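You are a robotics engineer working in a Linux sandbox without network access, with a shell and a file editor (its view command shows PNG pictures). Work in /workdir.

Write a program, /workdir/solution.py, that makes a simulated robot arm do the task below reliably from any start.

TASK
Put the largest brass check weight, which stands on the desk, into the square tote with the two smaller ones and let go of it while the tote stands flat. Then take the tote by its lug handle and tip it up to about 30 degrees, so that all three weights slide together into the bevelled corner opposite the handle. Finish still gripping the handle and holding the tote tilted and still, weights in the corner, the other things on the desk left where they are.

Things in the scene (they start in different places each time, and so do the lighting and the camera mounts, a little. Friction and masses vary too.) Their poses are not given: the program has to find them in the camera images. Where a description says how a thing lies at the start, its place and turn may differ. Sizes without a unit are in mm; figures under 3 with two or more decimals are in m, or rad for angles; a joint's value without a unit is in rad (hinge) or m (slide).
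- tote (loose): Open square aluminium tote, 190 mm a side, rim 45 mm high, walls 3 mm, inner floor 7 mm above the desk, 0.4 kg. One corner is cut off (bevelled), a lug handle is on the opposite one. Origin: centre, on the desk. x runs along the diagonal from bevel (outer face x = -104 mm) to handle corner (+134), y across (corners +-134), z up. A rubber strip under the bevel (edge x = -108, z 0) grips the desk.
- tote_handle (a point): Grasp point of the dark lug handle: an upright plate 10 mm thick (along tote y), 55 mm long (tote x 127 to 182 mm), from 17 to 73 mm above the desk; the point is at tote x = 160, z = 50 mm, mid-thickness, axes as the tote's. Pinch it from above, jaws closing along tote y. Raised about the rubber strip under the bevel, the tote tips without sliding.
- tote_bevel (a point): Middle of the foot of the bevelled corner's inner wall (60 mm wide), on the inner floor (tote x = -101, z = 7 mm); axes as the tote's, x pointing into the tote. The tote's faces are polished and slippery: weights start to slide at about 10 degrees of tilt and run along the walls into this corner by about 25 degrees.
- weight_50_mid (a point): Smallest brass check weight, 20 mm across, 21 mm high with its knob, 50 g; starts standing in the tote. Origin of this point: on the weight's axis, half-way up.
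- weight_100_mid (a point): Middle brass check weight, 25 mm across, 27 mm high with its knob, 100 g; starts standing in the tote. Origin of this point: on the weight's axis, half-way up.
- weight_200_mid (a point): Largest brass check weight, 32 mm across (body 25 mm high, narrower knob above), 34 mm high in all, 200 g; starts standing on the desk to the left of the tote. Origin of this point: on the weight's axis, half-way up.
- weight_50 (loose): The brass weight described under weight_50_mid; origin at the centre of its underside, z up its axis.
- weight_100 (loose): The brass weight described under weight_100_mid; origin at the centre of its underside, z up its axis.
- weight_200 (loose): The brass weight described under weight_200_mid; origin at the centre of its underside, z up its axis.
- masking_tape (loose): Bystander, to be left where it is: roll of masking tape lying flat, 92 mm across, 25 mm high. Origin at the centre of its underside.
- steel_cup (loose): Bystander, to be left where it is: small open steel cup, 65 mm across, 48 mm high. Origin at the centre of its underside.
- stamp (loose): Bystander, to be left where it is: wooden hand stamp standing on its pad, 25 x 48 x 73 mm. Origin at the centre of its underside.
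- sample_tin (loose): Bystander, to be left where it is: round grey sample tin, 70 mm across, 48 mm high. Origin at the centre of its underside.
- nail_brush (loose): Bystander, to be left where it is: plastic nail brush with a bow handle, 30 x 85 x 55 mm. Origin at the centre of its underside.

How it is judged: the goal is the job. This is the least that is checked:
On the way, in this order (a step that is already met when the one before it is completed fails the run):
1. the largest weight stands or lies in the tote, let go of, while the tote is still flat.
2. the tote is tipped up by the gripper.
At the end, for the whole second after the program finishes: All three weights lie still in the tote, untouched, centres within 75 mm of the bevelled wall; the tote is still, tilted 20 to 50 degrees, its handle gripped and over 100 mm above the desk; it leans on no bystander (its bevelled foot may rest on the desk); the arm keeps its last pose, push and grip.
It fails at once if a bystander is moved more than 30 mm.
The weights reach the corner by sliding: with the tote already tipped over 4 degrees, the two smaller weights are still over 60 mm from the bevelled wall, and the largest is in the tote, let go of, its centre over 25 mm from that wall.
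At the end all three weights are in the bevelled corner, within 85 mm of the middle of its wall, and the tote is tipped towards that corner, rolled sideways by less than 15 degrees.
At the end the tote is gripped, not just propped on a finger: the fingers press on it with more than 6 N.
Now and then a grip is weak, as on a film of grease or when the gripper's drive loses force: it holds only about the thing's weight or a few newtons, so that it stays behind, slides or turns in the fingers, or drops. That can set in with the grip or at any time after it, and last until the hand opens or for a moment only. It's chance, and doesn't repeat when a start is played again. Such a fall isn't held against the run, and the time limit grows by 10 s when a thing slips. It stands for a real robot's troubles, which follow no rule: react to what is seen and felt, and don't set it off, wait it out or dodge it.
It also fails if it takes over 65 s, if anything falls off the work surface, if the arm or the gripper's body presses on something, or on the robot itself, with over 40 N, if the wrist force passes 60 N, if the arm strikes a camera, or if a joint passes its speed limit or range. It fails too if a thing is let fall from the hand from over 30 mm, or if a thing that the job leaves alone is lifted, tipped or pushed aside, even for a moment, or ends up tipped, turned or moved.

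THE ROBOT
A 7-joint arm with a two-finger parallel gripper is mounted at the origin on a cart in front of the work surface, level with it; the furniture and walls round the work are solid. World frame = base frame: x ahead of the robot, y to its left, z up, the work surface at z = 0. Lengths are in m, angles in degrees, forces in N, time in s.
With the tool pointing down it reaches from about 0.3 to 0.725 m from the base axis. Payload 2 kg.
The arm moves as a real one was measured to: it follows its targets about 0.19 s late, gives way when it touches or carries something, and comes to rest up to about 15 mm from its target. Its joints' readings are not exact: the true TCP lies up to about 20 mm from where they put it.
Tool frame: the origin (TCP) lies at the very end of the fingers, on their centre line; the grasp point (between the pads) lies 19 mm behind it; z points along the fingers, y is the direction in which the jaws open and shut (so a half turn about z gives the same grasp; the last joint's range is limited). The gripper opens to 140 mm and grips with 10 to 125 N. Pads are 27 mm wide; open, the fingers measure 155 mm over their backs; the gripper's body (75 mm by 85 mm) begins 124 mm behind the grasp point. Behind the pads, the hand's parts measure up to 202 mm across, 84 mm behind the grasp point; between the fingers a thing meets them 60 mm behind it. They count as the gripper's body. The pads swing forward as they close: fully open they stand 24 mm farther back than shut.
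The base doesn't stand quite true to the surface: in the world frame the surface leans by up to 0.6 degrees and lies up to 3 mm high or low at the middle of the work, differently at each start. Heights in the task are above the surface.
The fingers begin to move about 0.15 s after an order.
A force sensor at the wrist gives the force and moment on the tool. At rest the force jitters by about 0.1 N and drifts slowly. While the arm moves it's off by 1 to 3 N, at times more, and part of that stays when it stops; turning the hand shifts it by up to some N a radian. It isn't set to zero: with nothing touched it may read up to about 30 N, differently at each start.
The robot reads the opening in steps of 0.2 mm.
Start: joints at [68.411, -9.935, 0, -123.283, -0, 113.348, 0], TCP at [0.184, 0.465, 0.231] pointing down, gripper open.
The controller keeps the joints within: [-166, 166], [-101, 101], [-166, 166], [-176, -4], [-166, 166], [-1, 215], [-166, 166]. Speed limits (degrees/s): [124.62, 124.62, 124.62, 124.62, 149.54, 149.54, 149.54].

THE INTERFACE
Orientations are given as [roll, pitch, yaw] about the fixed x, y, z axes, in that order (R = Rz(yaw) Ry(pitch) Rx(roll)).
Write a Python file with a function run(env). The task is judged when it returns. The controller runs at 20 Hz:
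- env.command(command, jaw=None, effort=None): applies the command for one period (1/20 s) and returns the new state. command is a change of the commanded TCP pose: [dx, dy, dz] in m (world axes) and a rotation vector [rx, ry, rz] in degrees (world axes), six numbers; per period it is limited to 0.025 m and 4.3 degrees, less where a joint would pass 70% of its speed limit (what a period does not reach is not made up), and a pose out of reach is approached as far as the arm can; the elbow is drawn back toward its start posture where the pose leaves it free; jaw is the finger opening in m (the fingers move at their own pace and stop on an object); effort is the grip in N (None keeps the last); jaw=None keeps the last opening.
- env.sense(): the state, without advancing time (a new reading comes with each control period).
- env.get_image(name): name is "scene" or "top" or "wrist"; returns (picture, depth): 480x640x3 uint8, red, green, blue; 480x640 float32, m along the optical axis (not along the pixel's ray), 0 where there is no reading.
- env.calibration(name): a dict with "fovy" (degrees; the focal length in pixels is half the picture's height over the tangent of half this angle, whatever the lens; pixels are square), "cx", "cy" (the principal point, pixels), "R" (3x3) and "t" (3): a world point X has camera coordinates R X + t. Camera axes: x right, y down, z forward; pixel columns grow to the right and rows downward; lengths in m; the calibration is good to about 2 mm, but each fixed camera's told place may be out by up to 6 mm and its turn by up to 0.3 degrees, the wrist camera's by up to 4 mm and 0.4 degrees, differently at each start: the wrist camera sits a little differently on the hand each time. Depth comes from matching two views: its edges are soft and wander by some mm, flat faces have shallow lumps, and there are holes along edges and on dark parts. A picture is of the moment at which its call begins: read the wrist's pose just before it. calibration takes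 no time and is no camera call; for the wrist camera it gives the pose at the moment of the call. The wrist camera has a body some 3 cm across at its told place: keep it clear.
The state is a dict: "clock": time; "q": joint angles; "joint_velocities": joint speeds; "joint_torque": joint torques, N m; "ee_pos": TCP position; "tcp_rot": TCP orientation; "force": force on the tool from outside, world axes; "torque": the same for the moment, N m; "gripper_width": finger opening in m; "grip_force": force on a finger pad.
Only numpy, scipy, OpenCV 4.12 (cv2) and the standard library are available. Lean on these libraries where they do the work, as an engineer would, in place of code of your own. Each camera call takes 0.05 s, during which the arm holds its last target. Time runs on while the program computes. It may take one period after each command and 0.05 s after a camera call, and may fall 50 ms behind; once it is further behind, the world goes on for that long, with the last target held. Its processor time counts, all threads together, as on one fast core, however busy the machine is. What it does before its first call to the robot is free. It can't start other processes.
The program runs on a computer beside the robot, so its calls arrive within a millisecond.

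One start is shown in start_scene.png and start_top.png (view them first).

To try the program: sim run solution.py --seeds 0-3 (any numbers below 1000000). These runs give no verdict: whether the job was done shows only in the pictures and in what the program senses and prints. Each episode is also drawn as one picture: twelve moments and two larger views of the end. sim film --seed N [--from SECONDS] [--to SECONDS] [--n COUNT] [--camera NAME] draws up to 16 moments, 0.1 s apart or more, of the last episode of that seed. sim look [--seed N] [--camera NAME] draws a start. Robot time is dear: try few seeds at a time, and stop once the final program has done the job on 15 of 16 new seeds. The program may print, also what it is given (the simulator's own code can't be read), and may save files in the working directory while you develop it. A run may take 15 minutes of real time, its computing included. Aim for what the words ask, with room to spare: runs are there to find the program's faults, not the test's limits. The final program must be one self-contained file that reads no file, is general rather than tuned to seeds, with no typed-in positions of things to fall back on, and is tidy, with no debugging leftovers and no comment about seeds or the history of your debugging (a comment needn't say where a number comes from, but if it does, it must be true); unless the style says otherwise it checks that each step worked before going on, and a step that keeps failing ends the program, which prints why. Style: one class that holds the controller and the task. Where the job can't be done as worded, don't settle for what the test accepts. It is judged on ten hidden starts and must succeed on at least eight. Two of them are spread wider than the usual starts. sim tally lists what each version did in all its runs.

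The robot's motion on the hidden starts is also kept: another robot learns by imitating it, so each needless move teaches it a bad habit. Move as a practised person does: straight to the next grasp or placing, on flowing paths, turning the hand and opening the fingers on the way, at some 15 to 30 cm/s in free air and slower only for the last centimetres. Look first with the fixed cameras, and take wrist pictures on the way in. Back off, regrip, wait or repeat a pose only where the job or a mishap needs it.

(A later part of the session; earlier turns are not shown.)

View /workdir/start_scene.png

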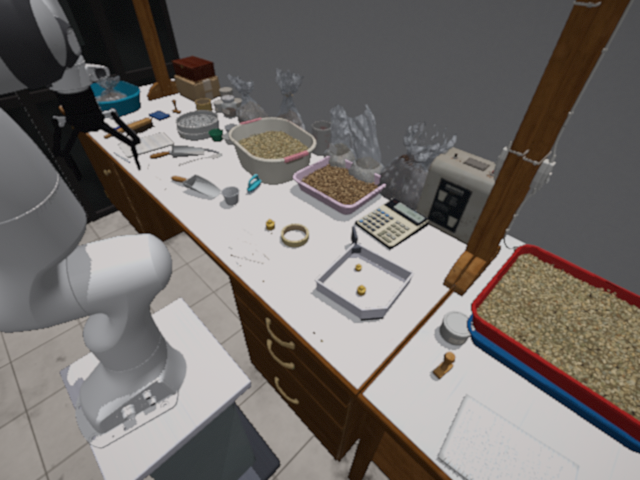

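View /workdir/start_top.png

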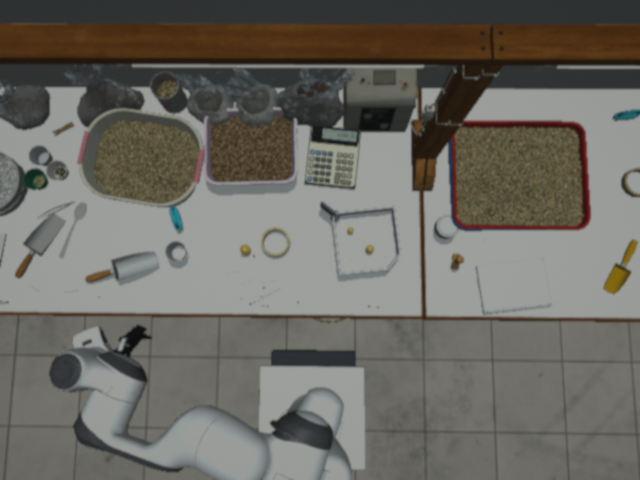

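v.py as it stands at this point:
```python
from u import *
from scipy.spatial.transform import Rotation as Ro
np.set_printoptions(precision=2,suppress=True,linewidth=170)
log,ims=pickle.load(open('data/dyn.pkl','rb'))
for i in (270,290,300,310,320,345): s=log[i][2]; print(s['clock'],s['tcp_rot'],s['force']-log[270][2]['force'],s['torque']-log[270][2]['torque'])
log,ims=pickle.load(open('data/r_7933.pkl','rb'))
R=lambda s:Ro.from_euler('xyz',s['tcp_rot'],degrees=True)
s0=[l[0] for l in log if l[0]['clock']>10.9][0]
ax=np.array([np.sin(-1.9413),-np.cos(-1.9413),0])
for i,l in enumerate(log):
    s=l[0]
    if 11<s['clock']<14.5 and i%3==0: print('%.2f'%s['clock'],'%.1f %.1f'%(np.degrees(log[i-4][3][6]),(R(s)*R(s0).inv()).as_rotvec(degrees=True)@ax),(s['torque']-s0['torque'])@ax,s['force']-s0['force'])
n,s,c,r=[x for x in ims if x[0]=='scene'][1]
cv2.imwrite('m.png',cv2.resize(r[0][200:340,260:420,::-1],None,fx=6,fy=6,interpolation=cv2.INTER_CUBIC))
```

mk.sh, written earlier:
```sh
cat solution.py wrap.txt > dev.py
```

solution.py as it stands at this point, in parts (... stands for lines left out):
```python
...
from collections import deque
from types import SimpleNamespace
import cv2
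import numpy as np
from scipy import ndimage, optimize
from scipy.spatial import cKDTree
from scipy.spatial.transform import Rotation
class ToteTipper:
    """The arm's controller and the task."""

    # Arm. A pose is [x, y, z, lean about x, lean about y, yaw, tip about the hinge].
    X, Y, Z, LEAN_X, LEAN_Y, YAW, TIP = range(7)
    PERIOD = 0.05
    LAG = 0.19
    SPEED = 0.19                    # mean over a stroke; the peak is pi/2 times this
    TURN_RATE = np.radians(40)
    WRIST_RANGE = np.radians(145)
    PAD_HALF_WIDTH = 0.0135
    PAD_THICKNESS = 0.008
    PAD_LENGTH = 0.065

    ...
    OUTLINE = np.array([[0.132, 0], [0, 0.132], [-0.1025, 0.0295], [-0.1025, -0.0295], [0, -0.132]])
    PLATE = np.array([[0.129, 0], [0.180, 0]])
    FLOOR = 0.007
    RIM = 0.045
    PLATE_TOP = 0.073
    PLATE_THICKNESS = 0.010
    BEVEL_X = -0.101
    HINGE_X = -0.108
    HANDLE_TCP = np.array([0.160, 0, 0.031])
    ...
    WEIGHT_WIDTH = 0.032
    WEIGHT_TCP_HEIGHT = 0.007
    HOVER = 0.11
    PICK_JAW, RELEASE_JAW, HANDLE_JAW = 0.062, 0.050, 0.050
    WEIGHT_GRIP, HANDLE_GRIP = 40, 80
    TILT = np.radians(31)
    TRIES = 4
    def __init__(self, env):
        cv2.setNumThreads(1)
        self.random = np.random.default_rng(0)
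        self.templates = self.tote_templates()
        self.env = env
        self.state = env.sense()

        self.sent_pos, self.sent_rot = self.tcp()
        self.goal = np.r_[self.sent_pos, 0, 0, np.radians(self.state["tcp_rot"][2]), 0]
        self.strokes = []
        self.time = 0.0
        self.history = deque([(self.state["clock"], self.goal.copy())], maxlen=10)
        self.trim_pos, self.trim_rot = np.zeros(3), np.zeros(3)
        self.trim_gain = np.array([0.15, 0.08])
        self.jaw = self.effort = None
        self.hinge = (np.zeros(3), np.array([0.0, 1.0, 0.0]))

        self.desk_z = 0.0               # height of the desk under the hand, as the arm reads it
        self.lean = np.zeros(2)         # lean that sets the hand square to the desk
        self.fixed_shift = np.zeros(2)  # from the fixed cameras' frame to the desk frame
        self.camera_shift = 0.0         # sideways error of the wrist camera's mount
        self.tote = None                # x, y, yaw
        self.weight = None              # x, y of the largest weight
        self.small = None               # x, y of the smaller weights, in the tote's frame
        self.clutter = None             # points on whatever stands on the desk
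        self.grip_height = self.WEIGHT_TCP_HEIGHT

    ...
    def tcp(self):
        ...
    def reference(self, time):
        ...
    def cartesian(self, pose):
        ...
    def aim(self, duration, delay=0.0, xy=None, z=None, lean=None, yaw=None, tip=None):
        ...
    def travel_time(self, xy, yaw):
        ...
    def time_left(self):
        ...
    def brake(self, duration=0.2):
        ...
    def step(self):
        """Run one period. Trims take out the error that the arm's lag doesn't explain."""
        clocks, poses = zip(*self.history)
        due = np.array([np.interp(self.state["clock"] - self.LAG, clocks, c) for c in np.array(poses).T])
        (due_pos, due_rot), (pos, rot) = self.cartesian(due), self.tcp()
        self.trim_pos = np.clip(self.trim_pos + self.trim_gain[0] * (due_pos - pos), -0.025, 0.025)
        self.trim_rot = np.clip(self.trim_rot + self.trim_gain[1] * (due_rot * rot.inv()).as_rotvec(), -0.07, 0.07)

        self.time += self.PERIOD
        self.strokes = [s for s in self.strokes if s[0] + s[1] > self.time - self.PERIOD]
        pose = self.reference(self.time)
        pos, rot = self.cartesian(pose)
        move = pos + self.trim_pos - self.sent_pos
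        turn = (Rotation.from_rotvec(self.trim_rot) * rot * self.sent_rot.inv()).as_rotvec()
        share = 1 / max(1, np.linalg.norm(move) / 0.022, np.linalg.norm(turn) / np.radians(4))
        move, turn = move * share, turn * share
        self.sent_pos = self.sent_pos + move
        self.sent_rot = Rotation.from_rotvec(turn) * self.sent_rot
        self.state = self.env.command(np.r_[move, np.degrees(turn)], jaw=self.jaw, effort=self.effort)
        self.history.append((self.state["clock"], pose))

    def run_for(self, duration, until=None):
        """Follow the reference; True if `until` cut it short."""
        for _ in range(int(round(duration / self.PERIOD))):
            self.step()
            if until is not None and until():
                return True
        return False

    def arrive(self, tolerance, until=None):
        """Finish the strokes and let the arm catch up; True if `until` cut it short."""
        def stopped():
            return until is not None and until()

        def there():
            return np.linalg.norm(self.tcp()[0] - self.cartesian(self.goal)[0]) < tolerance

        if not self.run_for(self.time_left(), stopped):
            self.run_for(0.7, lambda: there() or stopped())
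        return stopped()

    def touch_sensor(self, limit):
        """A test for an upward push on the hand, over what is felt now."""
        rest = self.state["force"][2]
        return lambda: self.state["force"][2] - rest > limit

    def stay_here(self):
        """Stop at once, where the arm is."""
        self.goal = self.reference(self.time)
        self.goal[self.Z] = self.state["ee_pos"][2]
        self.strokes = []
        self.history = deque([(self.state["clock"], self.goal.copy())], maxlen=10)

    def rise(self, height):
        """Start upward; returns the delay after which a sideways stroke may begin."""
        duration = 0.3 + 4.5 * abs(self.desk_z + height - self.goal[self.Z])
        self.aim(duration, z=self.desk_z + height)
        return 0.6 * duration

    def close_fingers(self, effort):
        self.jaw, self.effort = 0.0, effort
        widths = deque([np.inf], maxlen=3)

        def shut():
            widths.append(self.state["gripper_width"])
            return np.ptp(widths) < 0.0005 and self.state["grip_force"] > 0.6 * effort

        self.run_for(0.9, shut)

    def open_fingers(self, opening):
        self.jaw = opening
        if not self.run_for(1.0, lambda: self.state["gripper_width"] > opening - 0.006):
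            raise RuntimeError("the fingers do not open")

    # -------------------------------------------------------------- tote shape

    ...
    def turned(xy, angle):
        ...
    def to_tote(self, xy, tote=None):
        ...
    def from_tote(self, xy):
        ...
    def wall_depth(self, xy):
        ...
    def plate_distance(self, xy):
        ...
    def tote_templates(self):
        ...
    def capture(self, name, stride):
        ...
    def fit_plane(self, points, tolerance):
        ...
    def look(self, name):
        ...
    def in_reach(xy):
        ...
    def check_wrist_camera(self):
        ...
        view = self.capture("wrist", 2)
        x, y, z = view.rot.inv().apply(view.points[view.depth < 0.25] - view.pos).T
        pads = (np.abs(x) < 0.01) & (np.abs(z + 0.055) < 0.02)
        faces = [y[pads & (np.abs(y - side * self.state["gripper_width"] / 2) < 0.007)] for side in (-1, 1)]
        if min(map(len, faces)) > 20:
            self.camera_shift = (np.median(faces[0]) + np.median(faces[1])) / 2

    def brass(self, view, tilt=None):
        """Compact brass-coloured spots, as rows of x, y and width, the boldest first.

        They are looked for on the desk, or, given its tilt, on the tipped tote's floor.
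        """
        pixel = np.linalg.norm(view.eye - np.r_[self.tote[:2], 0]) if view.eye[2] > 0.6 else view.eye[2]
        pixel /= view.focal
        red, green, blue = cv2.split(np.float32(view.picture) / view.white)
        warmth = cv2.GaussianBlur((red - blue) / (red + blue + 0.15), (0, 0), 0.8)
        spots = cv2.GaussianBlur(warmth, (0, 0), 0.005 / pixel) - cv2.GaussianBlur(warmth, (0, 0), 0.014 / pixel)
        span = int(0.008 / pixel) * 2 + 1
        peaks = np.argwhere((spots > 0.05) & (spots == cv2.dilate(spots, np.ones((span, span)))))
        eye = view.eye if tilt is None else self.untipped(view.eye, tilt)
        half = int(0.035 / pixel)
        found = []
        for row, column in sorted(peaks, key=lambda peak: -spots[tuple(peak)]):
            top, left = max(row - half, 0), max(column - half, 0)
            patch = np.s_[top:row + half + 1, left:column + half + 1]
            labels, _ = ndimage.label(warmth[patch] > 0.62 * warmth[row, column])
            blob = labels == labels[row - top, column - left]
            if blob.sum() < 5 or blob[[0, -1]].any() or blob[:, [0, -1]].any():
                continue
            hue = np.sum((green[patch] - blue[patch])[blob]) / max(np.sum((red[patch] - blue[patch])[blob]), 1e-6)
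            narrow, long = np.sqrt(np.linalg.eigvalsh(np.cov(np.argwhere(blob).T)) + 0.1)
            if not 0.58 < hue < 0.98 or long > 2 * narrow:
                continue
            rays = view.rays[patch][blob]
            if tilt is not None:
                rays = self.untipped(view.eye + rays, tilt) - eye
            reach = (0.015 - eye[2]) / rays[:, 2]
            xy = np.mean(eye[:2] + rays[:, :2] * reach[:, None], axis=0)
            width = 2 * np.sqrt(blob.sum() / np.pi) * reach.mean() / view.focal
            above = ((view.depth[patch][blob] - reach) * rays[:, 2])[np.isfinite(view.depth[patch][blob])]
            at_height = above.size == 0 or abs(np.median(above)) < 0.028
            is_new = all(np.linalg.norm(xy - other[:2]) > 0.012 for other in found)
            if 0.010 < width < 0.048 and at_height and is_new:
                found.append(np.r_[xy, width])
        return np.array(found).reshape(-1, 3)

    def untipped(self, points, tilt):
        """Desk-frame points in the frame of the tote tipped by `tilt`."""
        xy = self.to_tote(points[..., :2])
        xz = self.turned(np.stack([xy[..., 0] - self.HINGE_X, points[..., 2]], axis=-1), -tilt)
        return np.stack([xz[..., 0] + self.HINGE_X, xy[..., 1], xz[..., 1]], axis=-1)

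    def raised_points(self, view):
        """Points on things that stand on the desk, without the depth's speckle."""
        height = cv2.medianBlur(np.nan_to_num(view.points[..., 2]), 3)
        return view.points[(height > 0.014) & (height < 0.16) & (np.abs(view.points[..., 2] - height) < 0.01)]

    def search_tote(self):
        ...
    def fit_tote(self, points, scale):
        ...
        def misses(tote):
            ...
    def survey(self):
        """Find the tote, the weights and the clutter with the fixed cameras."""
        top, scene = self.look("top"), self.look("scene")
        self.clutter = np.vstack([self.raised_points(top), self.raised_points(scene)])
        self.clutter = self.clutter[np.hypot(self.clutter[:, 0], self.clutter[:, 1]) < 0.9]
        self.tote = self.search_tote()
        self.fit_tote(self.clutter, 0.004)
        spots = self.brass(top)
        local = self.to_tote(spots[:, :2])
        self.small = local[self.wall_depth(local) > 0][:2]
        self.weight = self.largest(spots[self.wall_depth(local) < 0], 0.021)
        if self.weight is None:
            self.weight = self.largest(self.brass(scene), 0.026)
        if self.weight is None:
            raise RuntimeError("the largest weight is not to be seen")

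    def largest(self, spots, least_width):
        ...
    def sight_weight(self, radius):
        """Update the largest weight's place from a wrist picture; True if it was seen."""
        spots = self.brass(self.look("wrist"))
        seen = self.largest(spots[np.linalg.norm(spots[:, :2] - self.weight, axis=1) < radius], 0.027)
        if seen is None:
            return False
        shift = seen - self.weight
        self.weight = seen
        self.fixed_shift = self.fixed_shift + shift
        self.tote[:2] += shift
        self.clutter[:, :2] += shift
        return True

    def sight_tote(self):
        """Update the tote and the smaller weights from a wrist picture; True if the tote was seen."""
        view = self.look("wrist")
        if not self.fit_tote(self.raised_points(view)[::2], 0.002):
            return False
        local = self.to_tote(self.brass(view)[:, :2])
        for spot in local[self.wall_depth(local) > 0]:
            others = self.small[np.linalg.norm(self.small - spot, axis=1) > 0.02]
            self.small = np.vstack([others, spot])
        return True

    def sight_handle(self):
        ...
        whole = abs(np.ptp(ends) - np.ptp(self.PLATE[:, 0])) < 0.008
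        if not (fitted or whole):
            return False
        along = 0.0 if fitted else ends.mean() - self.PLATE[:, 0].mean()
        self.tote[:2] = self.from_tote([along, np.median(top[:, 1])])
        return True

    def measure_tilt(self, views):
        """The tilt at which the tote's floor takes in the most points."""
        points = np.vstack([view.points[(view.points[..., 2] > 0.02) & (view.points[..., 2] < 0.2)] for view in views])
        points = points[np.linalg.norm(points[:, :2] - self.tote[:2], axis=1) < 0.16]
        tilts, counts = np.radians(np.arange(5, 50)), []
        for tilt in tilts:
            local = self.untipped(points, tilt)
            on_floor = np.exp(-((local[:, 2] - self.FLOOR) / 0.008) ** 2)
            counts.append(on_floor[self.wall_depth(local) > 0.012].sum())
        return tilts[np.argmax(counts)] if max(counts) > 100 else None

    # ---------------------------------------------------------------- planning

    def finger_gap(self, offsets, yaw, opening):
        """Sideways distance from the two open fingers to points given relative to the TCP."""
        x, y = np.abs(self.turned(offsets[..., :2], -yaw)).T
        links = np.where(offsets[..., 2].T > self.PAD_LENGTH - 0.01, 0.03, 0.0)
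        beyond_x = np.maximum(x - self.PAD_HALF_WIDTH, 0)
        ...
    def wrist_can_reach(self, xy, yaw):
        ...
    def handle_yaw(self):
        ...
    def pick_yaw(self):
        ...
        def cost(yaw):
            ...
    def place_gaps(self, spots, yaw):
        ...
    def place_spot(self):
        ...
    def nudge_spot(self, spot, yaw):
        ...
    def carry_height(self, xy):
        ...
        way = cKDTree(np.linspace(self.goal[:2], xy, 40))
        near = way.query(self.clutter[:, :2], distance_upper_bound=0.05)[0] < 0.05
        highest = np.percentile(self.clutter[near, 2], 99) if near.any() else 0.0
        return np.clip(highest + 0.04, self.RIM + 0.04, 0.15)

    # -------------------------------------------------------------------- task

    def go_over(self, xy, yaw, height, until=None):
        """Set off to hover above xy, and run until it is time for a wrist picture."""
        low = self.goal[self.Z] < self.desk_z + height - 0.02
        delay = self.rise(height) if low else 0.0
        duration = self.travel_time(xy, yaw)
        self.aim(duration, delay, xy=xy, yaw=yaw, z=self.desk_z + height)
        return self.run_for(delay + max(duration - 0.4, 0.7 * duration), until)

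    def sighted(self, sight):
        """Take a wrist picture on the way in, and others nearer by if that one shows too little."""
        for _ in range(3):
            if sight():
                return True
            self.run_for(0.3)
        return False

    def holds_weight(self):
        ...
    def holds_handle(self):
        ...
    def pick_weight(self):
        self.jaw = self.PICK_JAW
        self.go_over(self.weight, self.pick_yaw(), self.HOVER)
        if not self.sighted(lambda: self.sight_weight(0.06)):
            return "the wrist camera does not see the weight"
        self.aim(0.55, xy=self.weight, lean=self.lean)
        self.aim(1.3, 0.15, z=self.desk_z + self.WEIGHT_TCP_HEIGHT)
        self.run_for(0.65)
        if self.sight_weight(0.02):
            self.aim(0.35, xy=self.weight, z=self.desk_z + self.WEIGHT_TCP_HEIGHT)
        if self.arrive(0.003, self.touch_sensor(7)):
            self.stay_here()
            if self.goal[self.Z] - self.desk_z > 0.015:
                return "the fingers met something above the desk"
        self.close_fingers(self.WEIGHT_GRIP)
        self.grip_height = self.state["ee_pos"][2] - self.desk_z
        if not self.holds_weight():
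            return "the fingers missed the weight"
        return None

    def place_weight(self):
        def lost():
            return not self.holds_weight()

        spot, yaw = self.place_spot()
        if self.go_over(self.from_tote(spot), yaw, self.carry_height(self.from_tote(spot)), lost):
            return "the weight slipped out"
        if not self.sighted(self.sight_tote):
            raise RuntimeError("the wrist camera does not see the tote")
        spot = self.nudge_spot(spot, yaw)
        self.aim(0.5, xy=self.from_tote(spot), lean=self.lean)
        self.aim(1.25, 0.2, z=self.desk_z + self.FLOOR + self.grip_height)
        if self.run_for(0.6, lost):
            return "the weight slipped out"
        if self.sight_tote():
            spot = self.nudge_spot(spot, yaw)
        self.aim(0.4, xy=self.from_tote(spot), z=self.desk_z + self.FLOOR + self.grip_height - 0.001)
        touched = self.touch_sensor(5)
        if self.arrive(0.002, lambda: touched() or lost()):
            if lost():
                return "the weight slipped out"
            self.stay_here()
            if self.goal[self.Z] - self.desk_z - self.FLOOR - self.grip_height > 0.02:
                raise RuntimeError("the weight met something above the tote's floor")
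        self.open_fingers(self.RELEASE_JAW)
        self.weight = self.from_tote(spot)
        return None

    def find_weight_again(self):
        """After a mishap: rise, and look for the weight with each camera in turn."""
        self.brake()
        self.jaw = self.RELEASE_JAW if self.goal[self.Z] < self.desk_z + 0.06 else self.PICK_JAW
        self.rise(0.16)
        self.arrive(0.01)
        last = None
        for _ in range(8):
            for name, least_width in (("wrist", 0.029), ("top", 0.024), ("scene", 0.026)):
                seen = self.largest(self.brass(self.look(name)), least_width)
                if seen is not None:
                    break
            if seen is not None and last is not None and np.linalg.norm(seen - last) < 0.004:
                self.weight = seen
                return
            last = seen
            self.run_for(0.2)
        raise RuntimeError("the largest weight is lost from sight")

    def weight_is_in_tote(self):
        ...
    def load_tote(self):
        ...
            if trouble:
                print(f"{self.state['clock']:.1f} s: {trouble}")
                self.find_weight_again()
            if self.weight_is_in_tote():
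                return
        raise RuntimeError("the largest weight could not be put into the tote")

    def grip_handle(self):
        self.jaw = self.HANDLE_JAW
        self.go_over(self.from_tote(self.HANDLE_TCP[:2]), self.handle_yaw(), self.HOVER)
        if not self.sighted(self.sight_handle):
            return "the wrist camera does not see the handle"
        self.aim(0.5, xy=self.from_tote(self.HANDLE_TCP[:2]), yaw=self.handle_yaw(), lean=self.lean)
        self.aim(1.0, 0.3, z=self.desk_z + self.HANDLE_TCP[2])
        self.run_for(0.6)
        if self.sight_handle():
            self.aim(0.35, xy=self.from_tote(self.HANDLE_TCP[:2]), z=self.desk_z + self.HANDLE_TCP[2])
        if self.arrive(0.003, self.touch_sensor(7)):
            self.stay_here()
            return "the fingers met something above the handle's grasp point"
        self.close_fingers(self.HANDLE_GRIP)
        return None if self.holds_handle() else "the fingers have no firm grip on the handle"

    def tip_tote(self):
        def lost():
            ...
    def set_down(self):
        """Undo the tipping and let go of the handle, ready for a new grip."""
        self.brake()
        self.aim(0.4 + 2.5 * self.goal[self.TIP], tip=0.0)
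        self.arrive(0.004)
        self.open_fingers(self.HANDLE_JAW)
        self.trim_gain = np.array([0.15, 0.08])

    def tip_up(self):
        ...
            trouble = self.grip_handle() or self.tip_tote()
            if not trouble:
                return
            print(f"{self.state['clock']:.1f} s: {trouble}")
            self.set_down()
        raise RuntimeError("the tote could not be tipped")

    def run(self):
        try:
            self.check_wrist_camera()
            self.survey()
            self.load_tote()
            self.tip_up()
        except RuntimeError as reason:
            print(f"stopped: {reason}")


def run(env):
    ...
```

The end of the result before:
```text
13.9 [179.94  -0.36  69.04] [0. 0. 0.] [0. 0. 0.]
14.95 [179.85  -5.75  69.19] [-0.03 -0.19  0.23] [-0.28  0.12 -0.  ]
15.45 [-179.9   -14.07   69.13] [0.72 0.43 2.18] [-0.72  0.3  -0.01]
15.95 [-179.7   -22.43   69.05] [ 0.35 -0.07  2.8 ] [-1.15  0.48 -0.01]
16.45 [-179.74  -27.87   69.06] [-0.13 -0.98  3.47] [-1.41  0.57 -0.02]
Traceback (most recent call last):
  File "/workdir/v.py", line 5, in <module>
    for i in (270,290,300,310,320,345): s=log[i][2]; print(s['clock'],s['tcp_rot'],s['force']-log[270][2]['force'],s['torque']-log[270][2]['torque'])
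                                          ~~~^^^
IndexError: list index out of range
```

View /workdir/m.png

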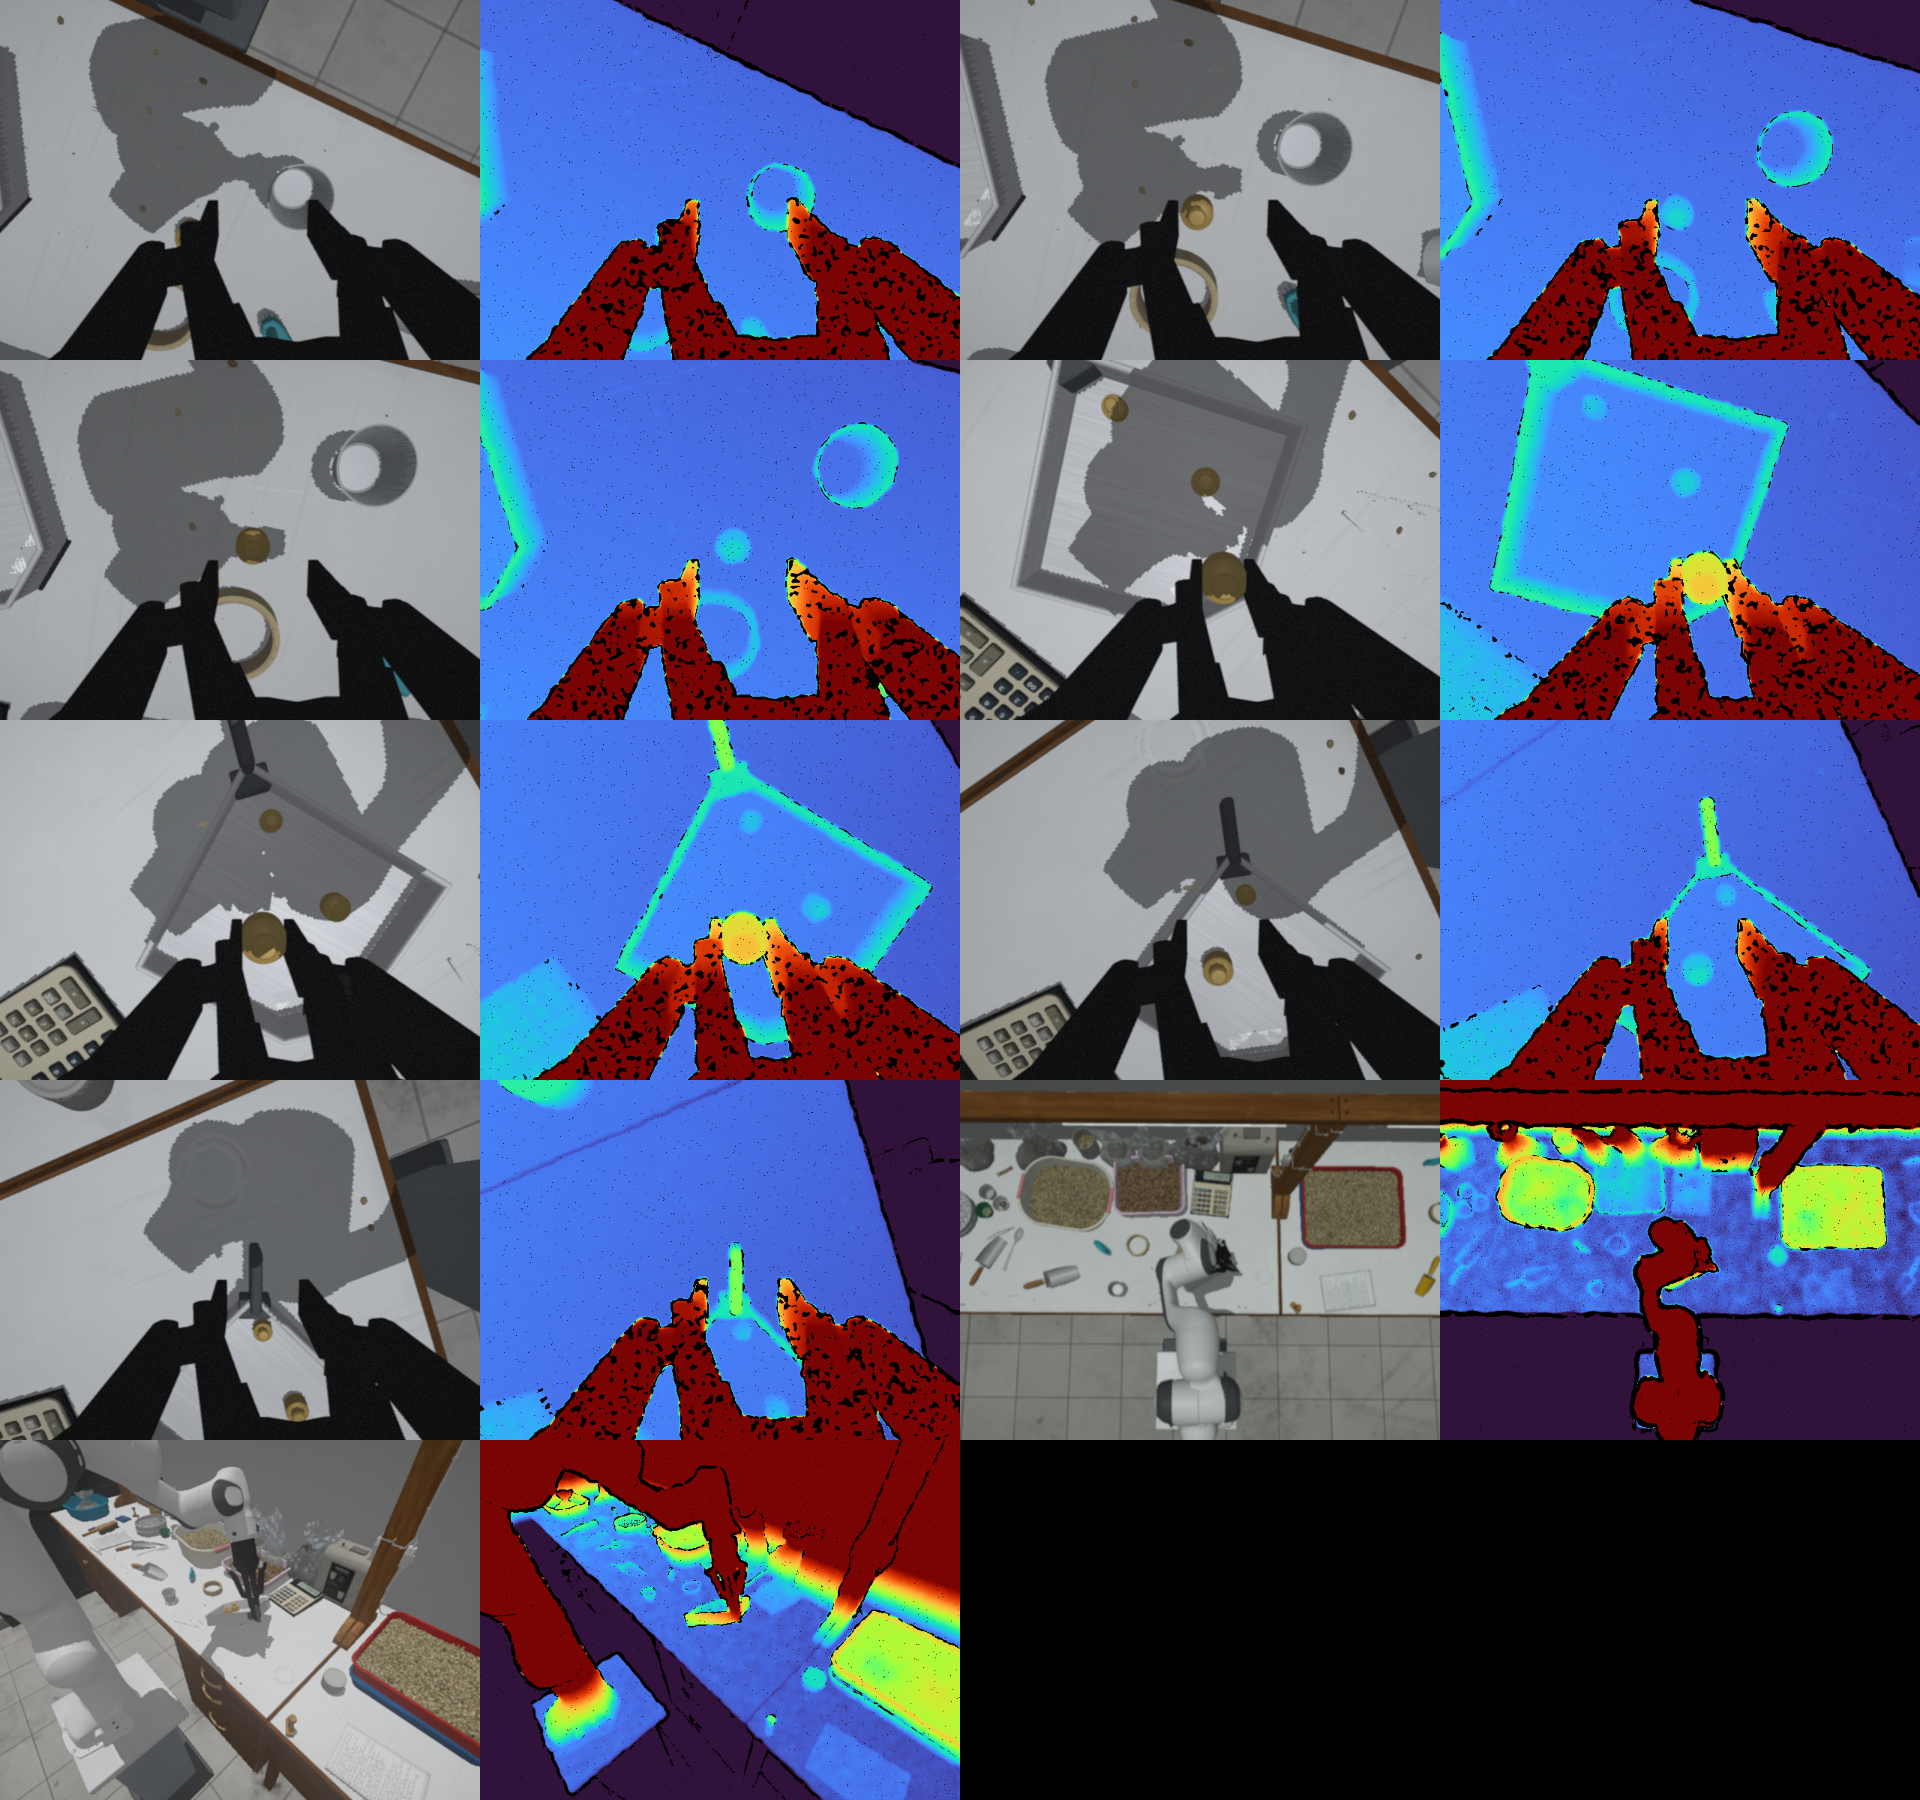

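```bash
cd /workdir; sed -i 's/,320,345)/,320,335)/' v.py; python3 v.py
```

View /workdir/m.png

```text
13.9 [179.94  -0.36  69.04] [0. 0. 0.] [0. 0. 0.]
14.95 [179.85  -5.75  69.19] [-0.03 -0.19  0.23] [-0.28  0.12 -0.  ]
15.45 [-179.9   -14.07   69.13] [0.72 0.43 2.18] [-0.72  0.3  -0.01]
15.95 [-179.7   -22.43   69.05] [ 0.35 -0.07  2.8 ] [-1.15  0.48 -0.01]
16.45 [-179.74  -27.87   69.06] [-0.13 -0.98  3.47] [-1.41  0.57 -0.02]
17.2 [-179.78  -28.81   69.06] [ 0.23 -0.97  3.7 ] [-1.47  0.61 -0.01]
11.13 0.0 -0.1 -0.353346290658813 [-0.26  0.73 -1.1 ]
11.28 0.0 -0.1 0.12020222773081406 [ 0.25 -0.39 -2.34]
11.43 0.0 -0.2 0.2820029939694557 [-0.07 -0.27 -1.42]
11.58 0.3 -0.2 0.8898059174081785 [-0.71 -2.27 -1.9 ]
11.73 1.0 0.0 0.7525964777438664 [-0.18 -2.61 -2.78]
11.88 2.2 1.0 0.7331798100813697 [-0.38 -3.43 -3.08]
12.03 3.9 2.5 0.7705076563965101 [-0.08 -3.54 -3.95]
12.18 5.9 4.4 0.6284850097767345 [ 0.7  -2.48 -4.39]
12.33 8.3 6.6 0.34521769145384396 [ 0.77 -1.41 -4.48]
12.48 10.9 9.1 0.07205407489298503 [ 0.61 -0.95 -5.3 ]
12.63 13.6 11.7 -0.18495935119143692 [-0.04 -0.96 -5.9 ]
12.78 16.4 14.4 -0.47126213528507277 [ 0.25 -1.   -6.85]
12.93 19.2 17.1 -0.7474577937751241 [ 0.83 -1.35 -7.74]
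13.08 21.9 19.6 -1.548205714005262 [ 2.55  1.05 -8.54]
13.23 24.3 21.7 -1.874598887246319 [ 0.32  0.77 -6.15]
13.38 26.5 23.8 -1.5655458618357558 [ 0.44  0.22 -9.15]
13.53 28.3 25.6 -1.9589839367769448 [-0.1   1.14 -9.23]
13.68 29.6 26.7 -2.104234974591557 [ 0.22  0.44 -8.58]
13.83 30.5 27.5 -2.177516224852624 [-0.9   0.07 -8.45]
13.98 31.0 27.9 -2.1906618271253717 [-1.11  0.52 -7.73]
14.13 31.0 28.1 -2.24725001214974 [-1.    0.65 -8.34]
14.28 31.0 28.1 -2.276145432305125 [-1.33  0.69 -8.2 ]
14.43 31.0 28.1 -2.2564996826349204 [-1.05  0.23 -8.61]
```

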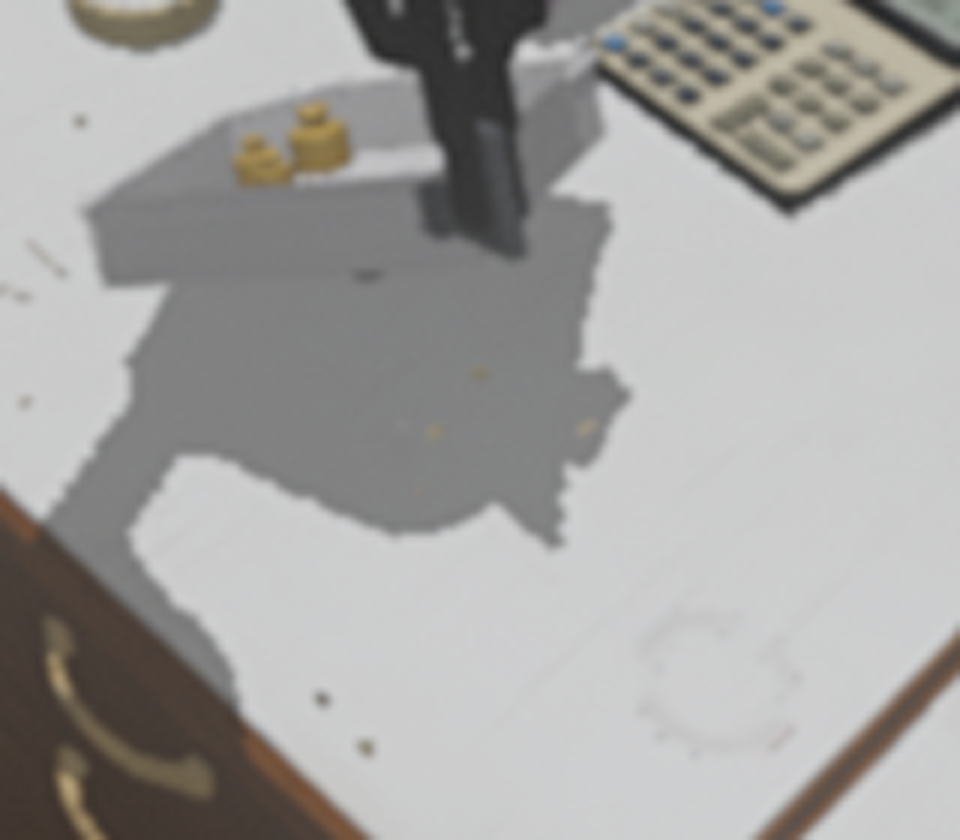

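```bash
cd /workdir; python3 - <<'E'
s=open('solution.py').read()
def rep(a,b,new):
    global s
    i=s.index(a); j=s.index(b,i); s=s[:i]+new+s[j:]
def sub(a,b):
    global s
    assert s.count(a)==1,(a,s.count(a)); s=s.replace(a,b)
sub("        self.trim_gain = np.array([0.15, 0.08])\n        self.jaw","        self.trim_gain = self.TRIM_GAIN\n        self.jaw")
sub("    SPEED = 0.19 ","    TRIM_GAIN = 0.14                # share of the tracking error taken out per period\n    SPEED = 0.19 ")
rep("        self.trim_pos = np.clip(self.trim_pos +","\n        self.time += ",'''        speed = np.linalg.norm(self.reference(self.time)[:3] - due[:3]) / self.LAG
        gain = self.trim_gain / (1 + speed / 0.12)
        self.trim_pos = np.clip(self.trim_pos + gain * (due_pos - pos), -0.025, 0.025)
        self.trim_rot = np.clip(self.trim_rot + 0.7 * gain * (due_rot * rot.inv()).as_rotvec(), -0.1, 0.1)
''')
rep("    def arrive(","    def rise(",'''    def arrive(self, tolerance, until=None):
        """Finish the strokes and let the arm come within `tolerance`, given along the tool's axes.

        True if `until` cut it short.
        """
        def there():
            pos, rot = self.tcp()
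            return np.all(np.abs(rot.inv().apply(pos - self.cartesian(self.goal)[0])) < tolerance)

        for wait in range(int(round((self.time_left() + 0.7) / self.PERIOD))):
            self.step()
            if until is not None and until():
                return True
            if self.time_left() < self.PERIOD / 2 and there():
                break
        return False

    def touch_sensor(self, limit):
        """A test for an upward push on the hand, over what is felt now."""
        rest = self.state["force"][2]
        return lambda: self.state["force"][2] - rest > limit

    def restart_from(self, pose):
        self.goal, self.strokes = pose, []
        self.history = deque([(self.state["clock"], pose.copy())], maxlen=10)

    def stay_here(self):
        """Stop at once where the arm is, and go on from there without the hinge."""
        pose = self.reference(self.time)
        pose[:3] = self.state["ee_pos"]
        pose[3:5] += self.hinge[1][:2] * pose[self.TIP]
        pose[self.TIP] = 0.0
        self.restart_from(pose)

    def accept_position(self):
        """Take the arm's present position as the reference, leaving its command as it is."""
        pose = self.goal.copy()
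        pose[:3] = self.state["ee_pos"]
        self.trim_pos = self.sent_pos - pose[:3]
        self.restart_from(pose)

'''.replace("for wait in","for _ in"))
sub("duration = 0.3 + 4.5 * abs","duration = 0.35 + 5 * abs")
rep("    def brass(","    def raised_points",'''    def brass(self, view):
        """Compact brass-coloured blobs, the boldest first, each as the rays and points of its pixels."""
        pixel = np.linalg.norm(view.eye - np.r_[self.tote[:2], 0]) if view.eye[2] > 0.6 else view.eye[2]
        pixel /= view.focal
        red, green, blue = cv2.split(np.float32(view.picture) / view.white)
        warmth = cv2.GaussianBlur((red - blue) / (red + blue + 0.15), (0, 0), 0.8)
        spots = cv2.GaussianBlur(warmth, (0, 0), 0.005 / pixel) - cv2.GaussianBlur(warmth, (0, 0), 0.014 / pixel)
        span = int(0.008 / pixel) * 2 + 1
        peaks = np.argwhere((spots > 0.05) & (spots == cv2.dilate(spots, np.ones((span, span)))))
        half = int(0.045 / pixel)
        taken = np.zeros(warmth.shape, bool)
        blobs = []
        for row, column in sorted(peaks, key=lambda peak: -spots[tuple(peak)]):
            top, left = max(row - half, 0), max(column - half, 0)
            patch = np.s_[top:row + half + 1, left:column + half + 1]
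            labels, _ = ndimage.label(warmth[patch] > 0.62 * warmth[row, column])
            blob = labels == labels[row - top, column - left]
            if blob.sum() < 5 or taken[row, column] or blob[[0, -1]].any() or blob[:, [0, -1]].any():
                continue
            hue = np.sum((green[patch] - blue[patch])[blob]) / max(np.sum((red[patch] - blue[patch])[blob]), 1e-6)
            narrow, long = np.sqrt(np.linalg.eigvalsh(np.cov(np.argwhere(blob).T)) + 0.1)
            if 0.58 < hue < 0.98 and long < 2.2 * narrow:
                taken[patch] |= blob
                blobs.append((view.rays[patch][blob], view.points[patch][blob]))
        return blobs

    def weights(self, view):
        """The weights seen on the desk or in the flat tote, as rows of x, y and apparent width."""
        found = []
        for rays, points in self.brass(view):
            reach = (0.015 - view.eye[2]) / rays[:, 2]
            xy = view.eye[:2] + np.mean(rays[:, :2] * reach[:, None], axis=0)
            width = 2 * np.sqrt(len(rays) / np.pi) * reach.mean() / view.focal
            heights = points[np.isfinite(points[:, 2]), 2]
            if 0.010 < width < 0.048 and (heights.size == 0 or -0.012 < np.median(heights) < 0.05):
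                found.append(np.r_[xy, width])
        return np.array(found).reshape(-1, 3)

''')
s=s.replace("self.brass(top)","self.weights(top)").replace("self.brass(scene)","self.weights(scene)").replace("self.brass(self.look(","self.weights(self.look(").replace("self.brass(view)[:, :2]","self.weights(view)[:, :2]")
rep("    def measure_tilt","    # ---------------------------------------------------------------- planning",'''    def handle_depth(self):
        """How far the handle's top edge lies behind the fingertips; None if it isn't seen."""
        view = self.capture("wrist", 1)
        near = view.points[view.depth < 0.26]
        x, y, z = view.rot.inv().apply(near - view.pos).T
        beside_pads = (x < -self.PAD_HALF_WIDTH - 0.001) & (x > -0.028) & (np.abs(y) < 0.004) & (z > -0.056)
        return -np.percentile(z[beside_pads], 15) if beside_pads.sum() > 20 else None

    def bevel_distances(self, tilt):
        """How far from the bevelled wall the fixed cameras see brass in the tipped tote."""
        distances = []
        for name in ("top", "scene"):
            for _, points in self.brass(self.look(name)):
                points = points[np.isfinite(points[:, 2])]
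                if len(points):
                    point = np.median(points, axis=0)
                    x, y = self.to_tote(point[:2])
                    x, z = self.turned([x - self.HINGE_X, point[2]], -tilt) + [self.HINGE_X, 0]
                    if self.wall_depth(np.array([x, y])) > -0.015 and -0.015 < z < 0.06:
                        distances.append(x - self.BEVEL_X)
        return distances

''')
rep("    def go_over","    def sighted",'''    def go_over(self, xy, yaw, height, until=None):
        """Set off to hover above xy, and run until it is time for a wrist picture."""
        duration = self.travel_time(xy, yaw)
        if self.goal[self.Z] < self.desk_z + height:
            delay = self.rise(height)
        else:
            delay = 0.0
            self.aim(duration + 0.3, z=self.desk_z + height)
        self.aim(duration, delay, xy=xy, yaw=yaw)
        return self.run_for(delay + 0.88 * duration, until)

''')
sub("self.aim(1.3, 0.15, z=","self.aim(1.35, z=")
sub("self.arrive(0.003, self.touch_sensor(7)):\n            self.stay_here()\n            if self.goal","self.arrive([0.004, 0.004, 0.003], self.touch_sensor(7)):\n            self.stay_here()\n            if self.goal")
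sub("self.aim(1.25, 0.2, z=","self.aim(1.25, 0.05, z=")
sub("self.arrive(0.002, lambda","self.arrive([0.008, 0.008, 0.002], lambda")
sub('''        self.weight = self.from_tote(spot)
        return None
''','''        spots = self.weights(self.look("wrist"))
        self.weight = self.largest(spots[np.linalg.norm(spots[:, :2] - self.from_tote(spot), axis=1) < 0.03], 0.026)
        return "the weight is not where it was put" if self.weight is None else None
''')
rep("    def grip_handle","    def run(self)",'''    def reach_handle(self):
        self.jaw = self.HANDLE_JAW
        self.go_over(self.from_tote(self.HANDLE_TCP[:2]), self.handle_yaw(), self.HOVER)
        if not self.sighted(self.sight_handle):
            return "the wrist camera does not see the handle"
        self.aim(0.5, xy=self.from_tote(self.HANDLE_TCP[:2]), yaw=self.handle_yaw(), lean=self.lean)
        self.aim(1.15, 0.05, z=self.desk_z + self.HANDLE_TCP[2])
        self.run_for(0.5)
        return None

    def grip_handle(self):
        if self.sight_handle():
            self.aim(0.4, xy=self.from_tote(self.HANDLE_TCP[:2]), z=self.desk_z + self.HANDLE_TCP[2],
                     yaw=self.handle_yaw(), lean=self.lean)
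        if self.arrive([0.005, 0.002, 0.005], self.touch_sensor(7)):
            self.stay_here()
            return "the fingers met something above the handle's grasp point"
        self.trim_gain = 0.0
        self.close_fingers(self.HANDLE_GRIP)
        return None if self.holds_handle() else "the fingers have no firm grip on the handle"

    def tip_tote(self):
        """Swing the hand about the rubber strip, and see that the tote and the weights follow."""
        def lost():
            return not self.holds_handle()

        self.accept_position()
        depth = self.PLATE_TOP - (self.goal[self.Z] - self.desk_z)
        self.hinge = (np.r_[self.from_tote([self.HINGE_X, 0]), self.desk_z],
                      np.r_[self.turned([0, -1], self.tote[2]), 0])
        self.aim(2.6, tip=self.TILT)
        for _ in range(3):
            self.trim_gain = 0.7 * self.TRIM_GAIN
            if self.run_for(self.time_left() + self.LAG, lost):
                return "the handle slipped"
            self.trim_gain = 0.0
            if self.run_for(0.3, lost):
                return "the handle slipped"
            distances = self.bevel_distances(self.goal[self.TIP])
            seen_depth = self.handle_depth()
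            if self.run_for(self.PERIOD, lost) or seen_depth is None or seen_depth < depth - 0.012:
                return "the handle slipped"
            if max(distances, default=0.0) < 0.075:
                print(f"done: tote tipped by {np.degrees(self.goal[self.TIP]):.0f} degrees; brass seen at",
                      [round(1000 * distance) for distance in distances], "mm from the bevelled wall")
                return None
            self.aim(0.6, tip=self.goal[self.TIP] + np.radians(4))
        raise RuntimeError("a weight does not slide into the corner")

    def let_go_of_handle(self):
        """Set the tote down if it still hangs in the fingers, and open them.

        True if they then stand either side of the handle, ready for a new grip.
        """
        def between():
            return abs(self.state["gripper_width"] - self.PLATE_THICKNESS) < 0.005

        self.brake()
        self.trim_gain = 0.7 * self.TRIM_GAIN
        if between() and self.goal[self.TIP] > 0:
            self.aim(0.5 + 2.5 * self.goal[self.TIP], tip=0.0)
            landed = self.touch_sensor(14)
            self.arrive(0.006, lambda: landed() or not between())
        else:
            self.run_for(self.time_left() + self.LAG)
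        astride = between() and self.state["ee_pos"][2] - self.desk_z < self.PLATE_TOP - 0.01
        self.stay_here()
        self.open_fingers(self.HANDLE_JAW)
        self.trim_gain = self.TRIM_GAIN
        if not astride:
            self.aim(0.5 + 2 * np.linalg.norm(self.goal[3:5] - self.lean), lean=self.lean)
        return astride

    def tip_up(self):
        astride = False
        for _ in range(self.TRIES):
            trouble = None if astride else self.reach_handle()
            trouble = trouble or self.grip_handle() or self.tip_tote()
            if not trouble:
                return
            print(f"{self.state['clock']:.1f} s: {trouble}")
            astride = self.let_go_of_handle()
        raise RuntimeError("the tote could not be tipped")

''')
open('solution.py','w').write(s)
w=open('wrap.txt').read()
w=w.replace("measure_tilt brass","handle_depth weights").replace("if n=='brass':","if n=='weights':").replace("if len(a)>1 or VERB","if VERB").replace("VERB=False","VERB=True")
open('wrap.txt','w').write(w)
E
sh mk.sh; sim run dev.py --seeds 0-3
```

```text
seed 0: ran (15.92 s, 0.07 s of it while the program computed)
  peaks (forces smoothed over 0.04 s; joint_speed as a share of its limit): {'wrist_N': 7.07, 'joint_speed': 0.47}
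  printed:
         brass [[0.475, -0.018, 0.018], [0.495, 0.246, 0.027], [0.476, -0.116, 0.013], [0.726, 0.879, 0.028]]
    0.10 survey None h 0.230 tote [ 0.5131 -0.0366 -1.9563] dz 0.0000 lean [0. 0.] small [-0.003 -0.042  0.088 -0.004]
         brass [[0.502, 0.247, 0.027]]
    1.98 sight_weight False h 0.128 w [0.4949 0.2458] dz 0.0102 lean [-0.2 -1.8]
         brass [[0.505, 0.242, 0.033]]
    2.33 sight_weight True h 0.110 w [0.5046 0.2421] dz 0.0103 lean [-0.4 -1.7]
         brass [[0.504, 0.243, 0.032]]
    3.02 sight_weight True h 0.078 w [0.5044 0.2426] dz 0.0106 lean [-0.4 -1.7]
    4.22 close_fingers None h 0.006 width 0.0289 F 40.3 err [ 0.0016  0.0011 -0.0009]
         brass [[0.484, -0.124, 0.021], [0.481, -0.026, 0.026]]
    6.08 sight_tote True h 0.087 tote [ 0.5252 -0.0451 -1.9396] dz 0.0089 lean [-0.8 -1.4] small [ 0.089 -0.01  -0.002 -0.048]
         brass [[0.482, -0.124, 0.02], [0.48, -0.026, 0.027]]
    6.72 sight_tote True h 0.078 tote [ 0.5243 -0.0461 -1.9432] dz 0.0088 lean [-0.8 -1.4] small [ 0.088 -0.01  -0.002 -0.049]
    7.78 open_fingers None h 0.013 width 0.0491 F 0.0 err [ 0.0035 -0.0007  0.0011]
         brass [[0.483, -0.124, 0.021], [0.48, -0.025, 0.028], [0.545, -0.069, 0.035]]
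    9.07 sight_handle True h 0.113 tote [ 0.5194 -0.0481 -1.9378] dz 0.0080 lean [-1.  -1.1] small [ 0.088 -0.01  -0.002 -0.049]
    9.62 sight_handle True h 0.104 tote [ 0.5186 -0.0469 -1.9378] dz 0.0076 lean [-1. -1.] small [ 0.088 -0.01  -0.002 -0.049]
    11.32 close_fingers None h 0.030 width 0.0081 F 79.0 err [-0.0002 -0.0016 -0.001 ]
    14.53 handle_depth 0.04045764600439445 h 0.166 
    done: tote tipped by 31 degrees; brass seen at [23] mm from the bevelled wall
    tag 16025
seed 1: ran (16.87 s, 0.07 s of it while the program computed)
  peaks (forces smoothed over 0.04 s; joint_speed as a share of its limit): {'wrist_N': 11.06, 'joint_speed': 0.23}
  printed:
         brass [[0.556, -0.209, 0.019], [0.555, 0.337, 0.027], [0.502, -0.187, 0.015], [0.717, 0.887, 0.027]]
    0.10 survey None h 0.230 tote [ 0.5257 -0.1913  1.2717] dz 0.0000 lean [0. 0.] small [-0.008 -0.035 -0.003  0.024]
         brass [[0.574, 0.327, 0.032]]
    2.02 sight_weight True h 0.131 w [0.574  0.3269] dz 0.0067 lean [-0.3 -1.3]
         brass [[0.573, 0.326, 0.031]]
    2.72 sight_weight True h 0.078 w [0.5729 0.3258] dz 0.0067 lean [-0.4 -1.3]
    3.92 close_fingers None h 0.005 width 0.0289 F 40.1 err [ 0.0024  0.0034 -0.0016]
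         brass [[0.515, -0.205, 0.02], [0.57, -0.227, 0.026]]
    6.67 sight_tote True h 0.109 tote [ 0.5318 -0.202   1.262 ] dz 0.0061 lean [-1.2 -0.5] small [-0.008  0.015 -0.013 -0.044]
         brass [[0.514, -0.205, 0.02], [0.569, -0.227, 0.025]]
    7.32 sight_tote True h 0.093 tote [ 0.5307 -0.2023  1.2635] dz 0.0062 lean [-1.2 -0.5] small [-0.008  0.016 -0.012 -0.044]
    8.37 stay_here None h 0.015 
    8.62 open_fingers None h 0.015 width 0.0486 F 0.0 err [ 0.0004  0.0004 -0.0002]
         brass [[0.514, -0.204, 0.02], [0.57, -0.226, 0.026], [0.548, -0.156, 0.033]]
    9.82 sight_handle True h 0.114 tote [ 0.5327 -0.2019  1.2575] dz 0.0060 lean [-1.3 -0.6] small [-0.008  0.016 -0.012 -0.044]
    10.37 sight_handle True h 0.103 tote [ 0.5339 -0.2012  1.2602] dz 0.0058 lean [-1.2 -0.7] small [-0.008  0.016 -0.012 -0.044]
    12.27 close_fingers None h 0.028 width 0.0081 F 78.3 err [ 0.0012 -0.0001 -0.0025]
    15.47 handle_depth 0.0448835319919637 h 0.163 
    done: tote tipped by 31 degrees; brass seen at [] mm from the bevelled wall
    tag 36050
seed 2: ran (16.02 s, 0.07 s of it while the program computed)
  peaks (forces smoothed over 0.04 s; joint_speed as a share of its limit): {'wrist_N': 6.43, 'joint_speed': 0.2}
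  printed:
         brass [[0.515, -0.191, 0.019], [0.418, 0.246, 0.026], [0.501, -0.245, 0.014], [0.725, 0.879, 0.028]]
    0.10 survey None h 0.230 tote [ 0.5489 -0.1894 -2.4514] dz 0.0000 lean [0. 0.] small [ 0.027 -0.02   0.072  0.013]
         brass [[0.426, 0.244, 0.032]]
    1.72 sight_weight True h 0.141 w [0.4264 0.2435] dz 0.0040 lean [ 0.4 -1.5]
         brass [[0.425, 0.245, 0.033]]
    2.42 sight_weight True h 0.081 w [0.4255 0.2447] dz 0.0043 lean [ 0.4 -1.4]
    3.62 close_fingers None h 0.005 width 0.0287 F 39.9 err [ 0.0007 -0.0002 -0.002 ]
         brass [[0.506, -0.258, 0.021], [0.52, -0.203, 0.025]]
    6.12 sight_tote True h 0.090 tote [ 0.5591 -0.2051 -2.4385] dz 0.0029 lean [-0.7 -0.8] small [ 0.075  0.006  0.029 -0.027]
         brass [[0.504, -0.258, 0.02], [0.517, -0.202, 0.025]]
    6.77 sight_tote True h 0.072 tote [ 0.5586 -0.2067 -2.4399] dz 0.0031 lean [-0.9 -0.7] small [ 0.075  0.004  0.029 -0.03 ]
    7.82 open_fingers None h 0.012 width 0.0491 F 0.0 err [ 0.0054 -0.001   0.0009]
         brass [[0.505, -0.257, 0.02], [0.518, -0.201, 0.026], [0.585, -0.188, 0.034]]
    9.22 sight_handle True h 0.112 tote [ 0.5557 -0.2077 -2.4399] dz 0.0015 lean [-1.  -0.5] small [ 0.075  0.004  0.029 -0.03 ]
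    9.77 sight_handle True h 0.106 tote [ 0.5545 -0.207  -2.4399] dz 0.0010 lean [-0.9 -0.4] small [ 0.075  0.004  0.029 -0.03 ]
    11.42 close_fingers None h 0.030 width 0.0083 F 78.6 err [-0.0005 -0.0005 -0.0009]
    14.62 handle_depth 0.04278219944812895 h 0.167 
    done: tote tipped by 31 degrees; brass seen at [22] mm from the bevelled wall
    tag 64054
seed 3: ran (22.72 s, 0.07 s of it while the program computed)
  peaks (forces smoothed over 0.04 s; joint_speed as a share of its limit): {'wrist_N': 10.3, 'joint_speed': 0.37}
  printed:
         brass [[0.551, -0.071, 0.02], [0.529, 0.353, 0.028], [0.579, -0.141, 0.014], [0.716, 0.869, 0.027]]
    0.10 survey None h 0.230 tote [ 0.5472 -0.0753 -2.6581] dz 0.0000 lean [0. 0.] small [-0.006 -0.002  0.002  0.073]
         brass []
    1.92 sight_weight False h 0.130 w [0.5287 0.3531] dz 0.0071 lean [-0.1 -2.4]
         brass [[0.542, 0.357, 0.032]]
    2.27 sight_weight True h 0.110 w [0.5422 0.3565] dz 0.0076 lean [-0.2 -2.5]
         brass [[0.543, 0.357, 0.032]]
    2.97 sight_weight True h 0.080 w [0.5425 0.357 ] dz 0.0080 lean [-0.2 -2.5]
    4.17 close_fingers None h 0.006 width 0.0287 F 40.1 err [ 0.0013  0.0013 -0.0005]
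         brass [[0.588, -0.144, 0.021], [0.558, -0.078, 0.018]]
    6.72 sight_tote True h 0.089 tote [ 0.5505 -0.0861 -2.6481] dz 0.0053 lean [-0.9 -1.9] small [-0.005  0.069 -0.01  -0.004]
         brass []
    7.37 sight_tote True h 0.080 tote [ 0.5494 -0.0874 -2.6438] dz 0.0050 lean [-1.  -1.8] small [-0.005  0.069 -0.01  -0.004]
    8.42 open_fingers None h 0.013 width 0.0491 F 0.0 err [ 0.0002 -0.0004  0.0009]
         brass [[0.561, -0.072, 0.028], [0.511, -0.108, 0.034]]
    9.62 sight_handle True h 0.113 tote [ 0.5464 -0.0864 -2.6292] dz 0.0042 lean [-1.1 -1.6] small [-0.005  0.069 -0.01  -0.004]
    10.17 sight_handle True h 0.105 tote [ 0.5452 -0.0876 -2.6409] dz 0.0031 lean [-1.1 -1.6] small [-0.005  0.069 -0.01  -0.004]
    11.42 close_fingers None h 0.028 width 0.0081 F 78.4 err [-0.004  -0.0021 -0.0026]
    14.62 handle_depth None h 0.169 
    14.7 s: the handle slipped
    16.57 stay_here None h 0.028 
    16.92 open_fingers None h 0.026 width 0.0497 F 0.0 err [-0.0012  0.0011 -0.0022]
    16.92 sight_handle True h 0.027 tote [ 0.5444 -0.0783 -2.6204] dz 0.0026 lean [-0.9 -1.7] small [-0.005  0.069 -0.01  -0.004]
    18.12 close_fingers None h 0.033 width 0.0078 F 79.7 err [ 0.0016 -0.0007  0.0017]
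    21.32 handle_depth 0.03866089588265555 h 0.170 
    done: tote tipped by 31 degrees; brass seen at [24] mm from the bevelled wall
    tag 84942
seed 0 drawn, picture: /workdir/pics/film_16_0.png
seed 1 drawn, picture: /workdir/pics/film_16_1.png
seed 2 drawn, picture: /workdir/pics/film_16_2.png
seed 3 drawn, picture: /workdir/pics/film_16_3.png
4 run
```

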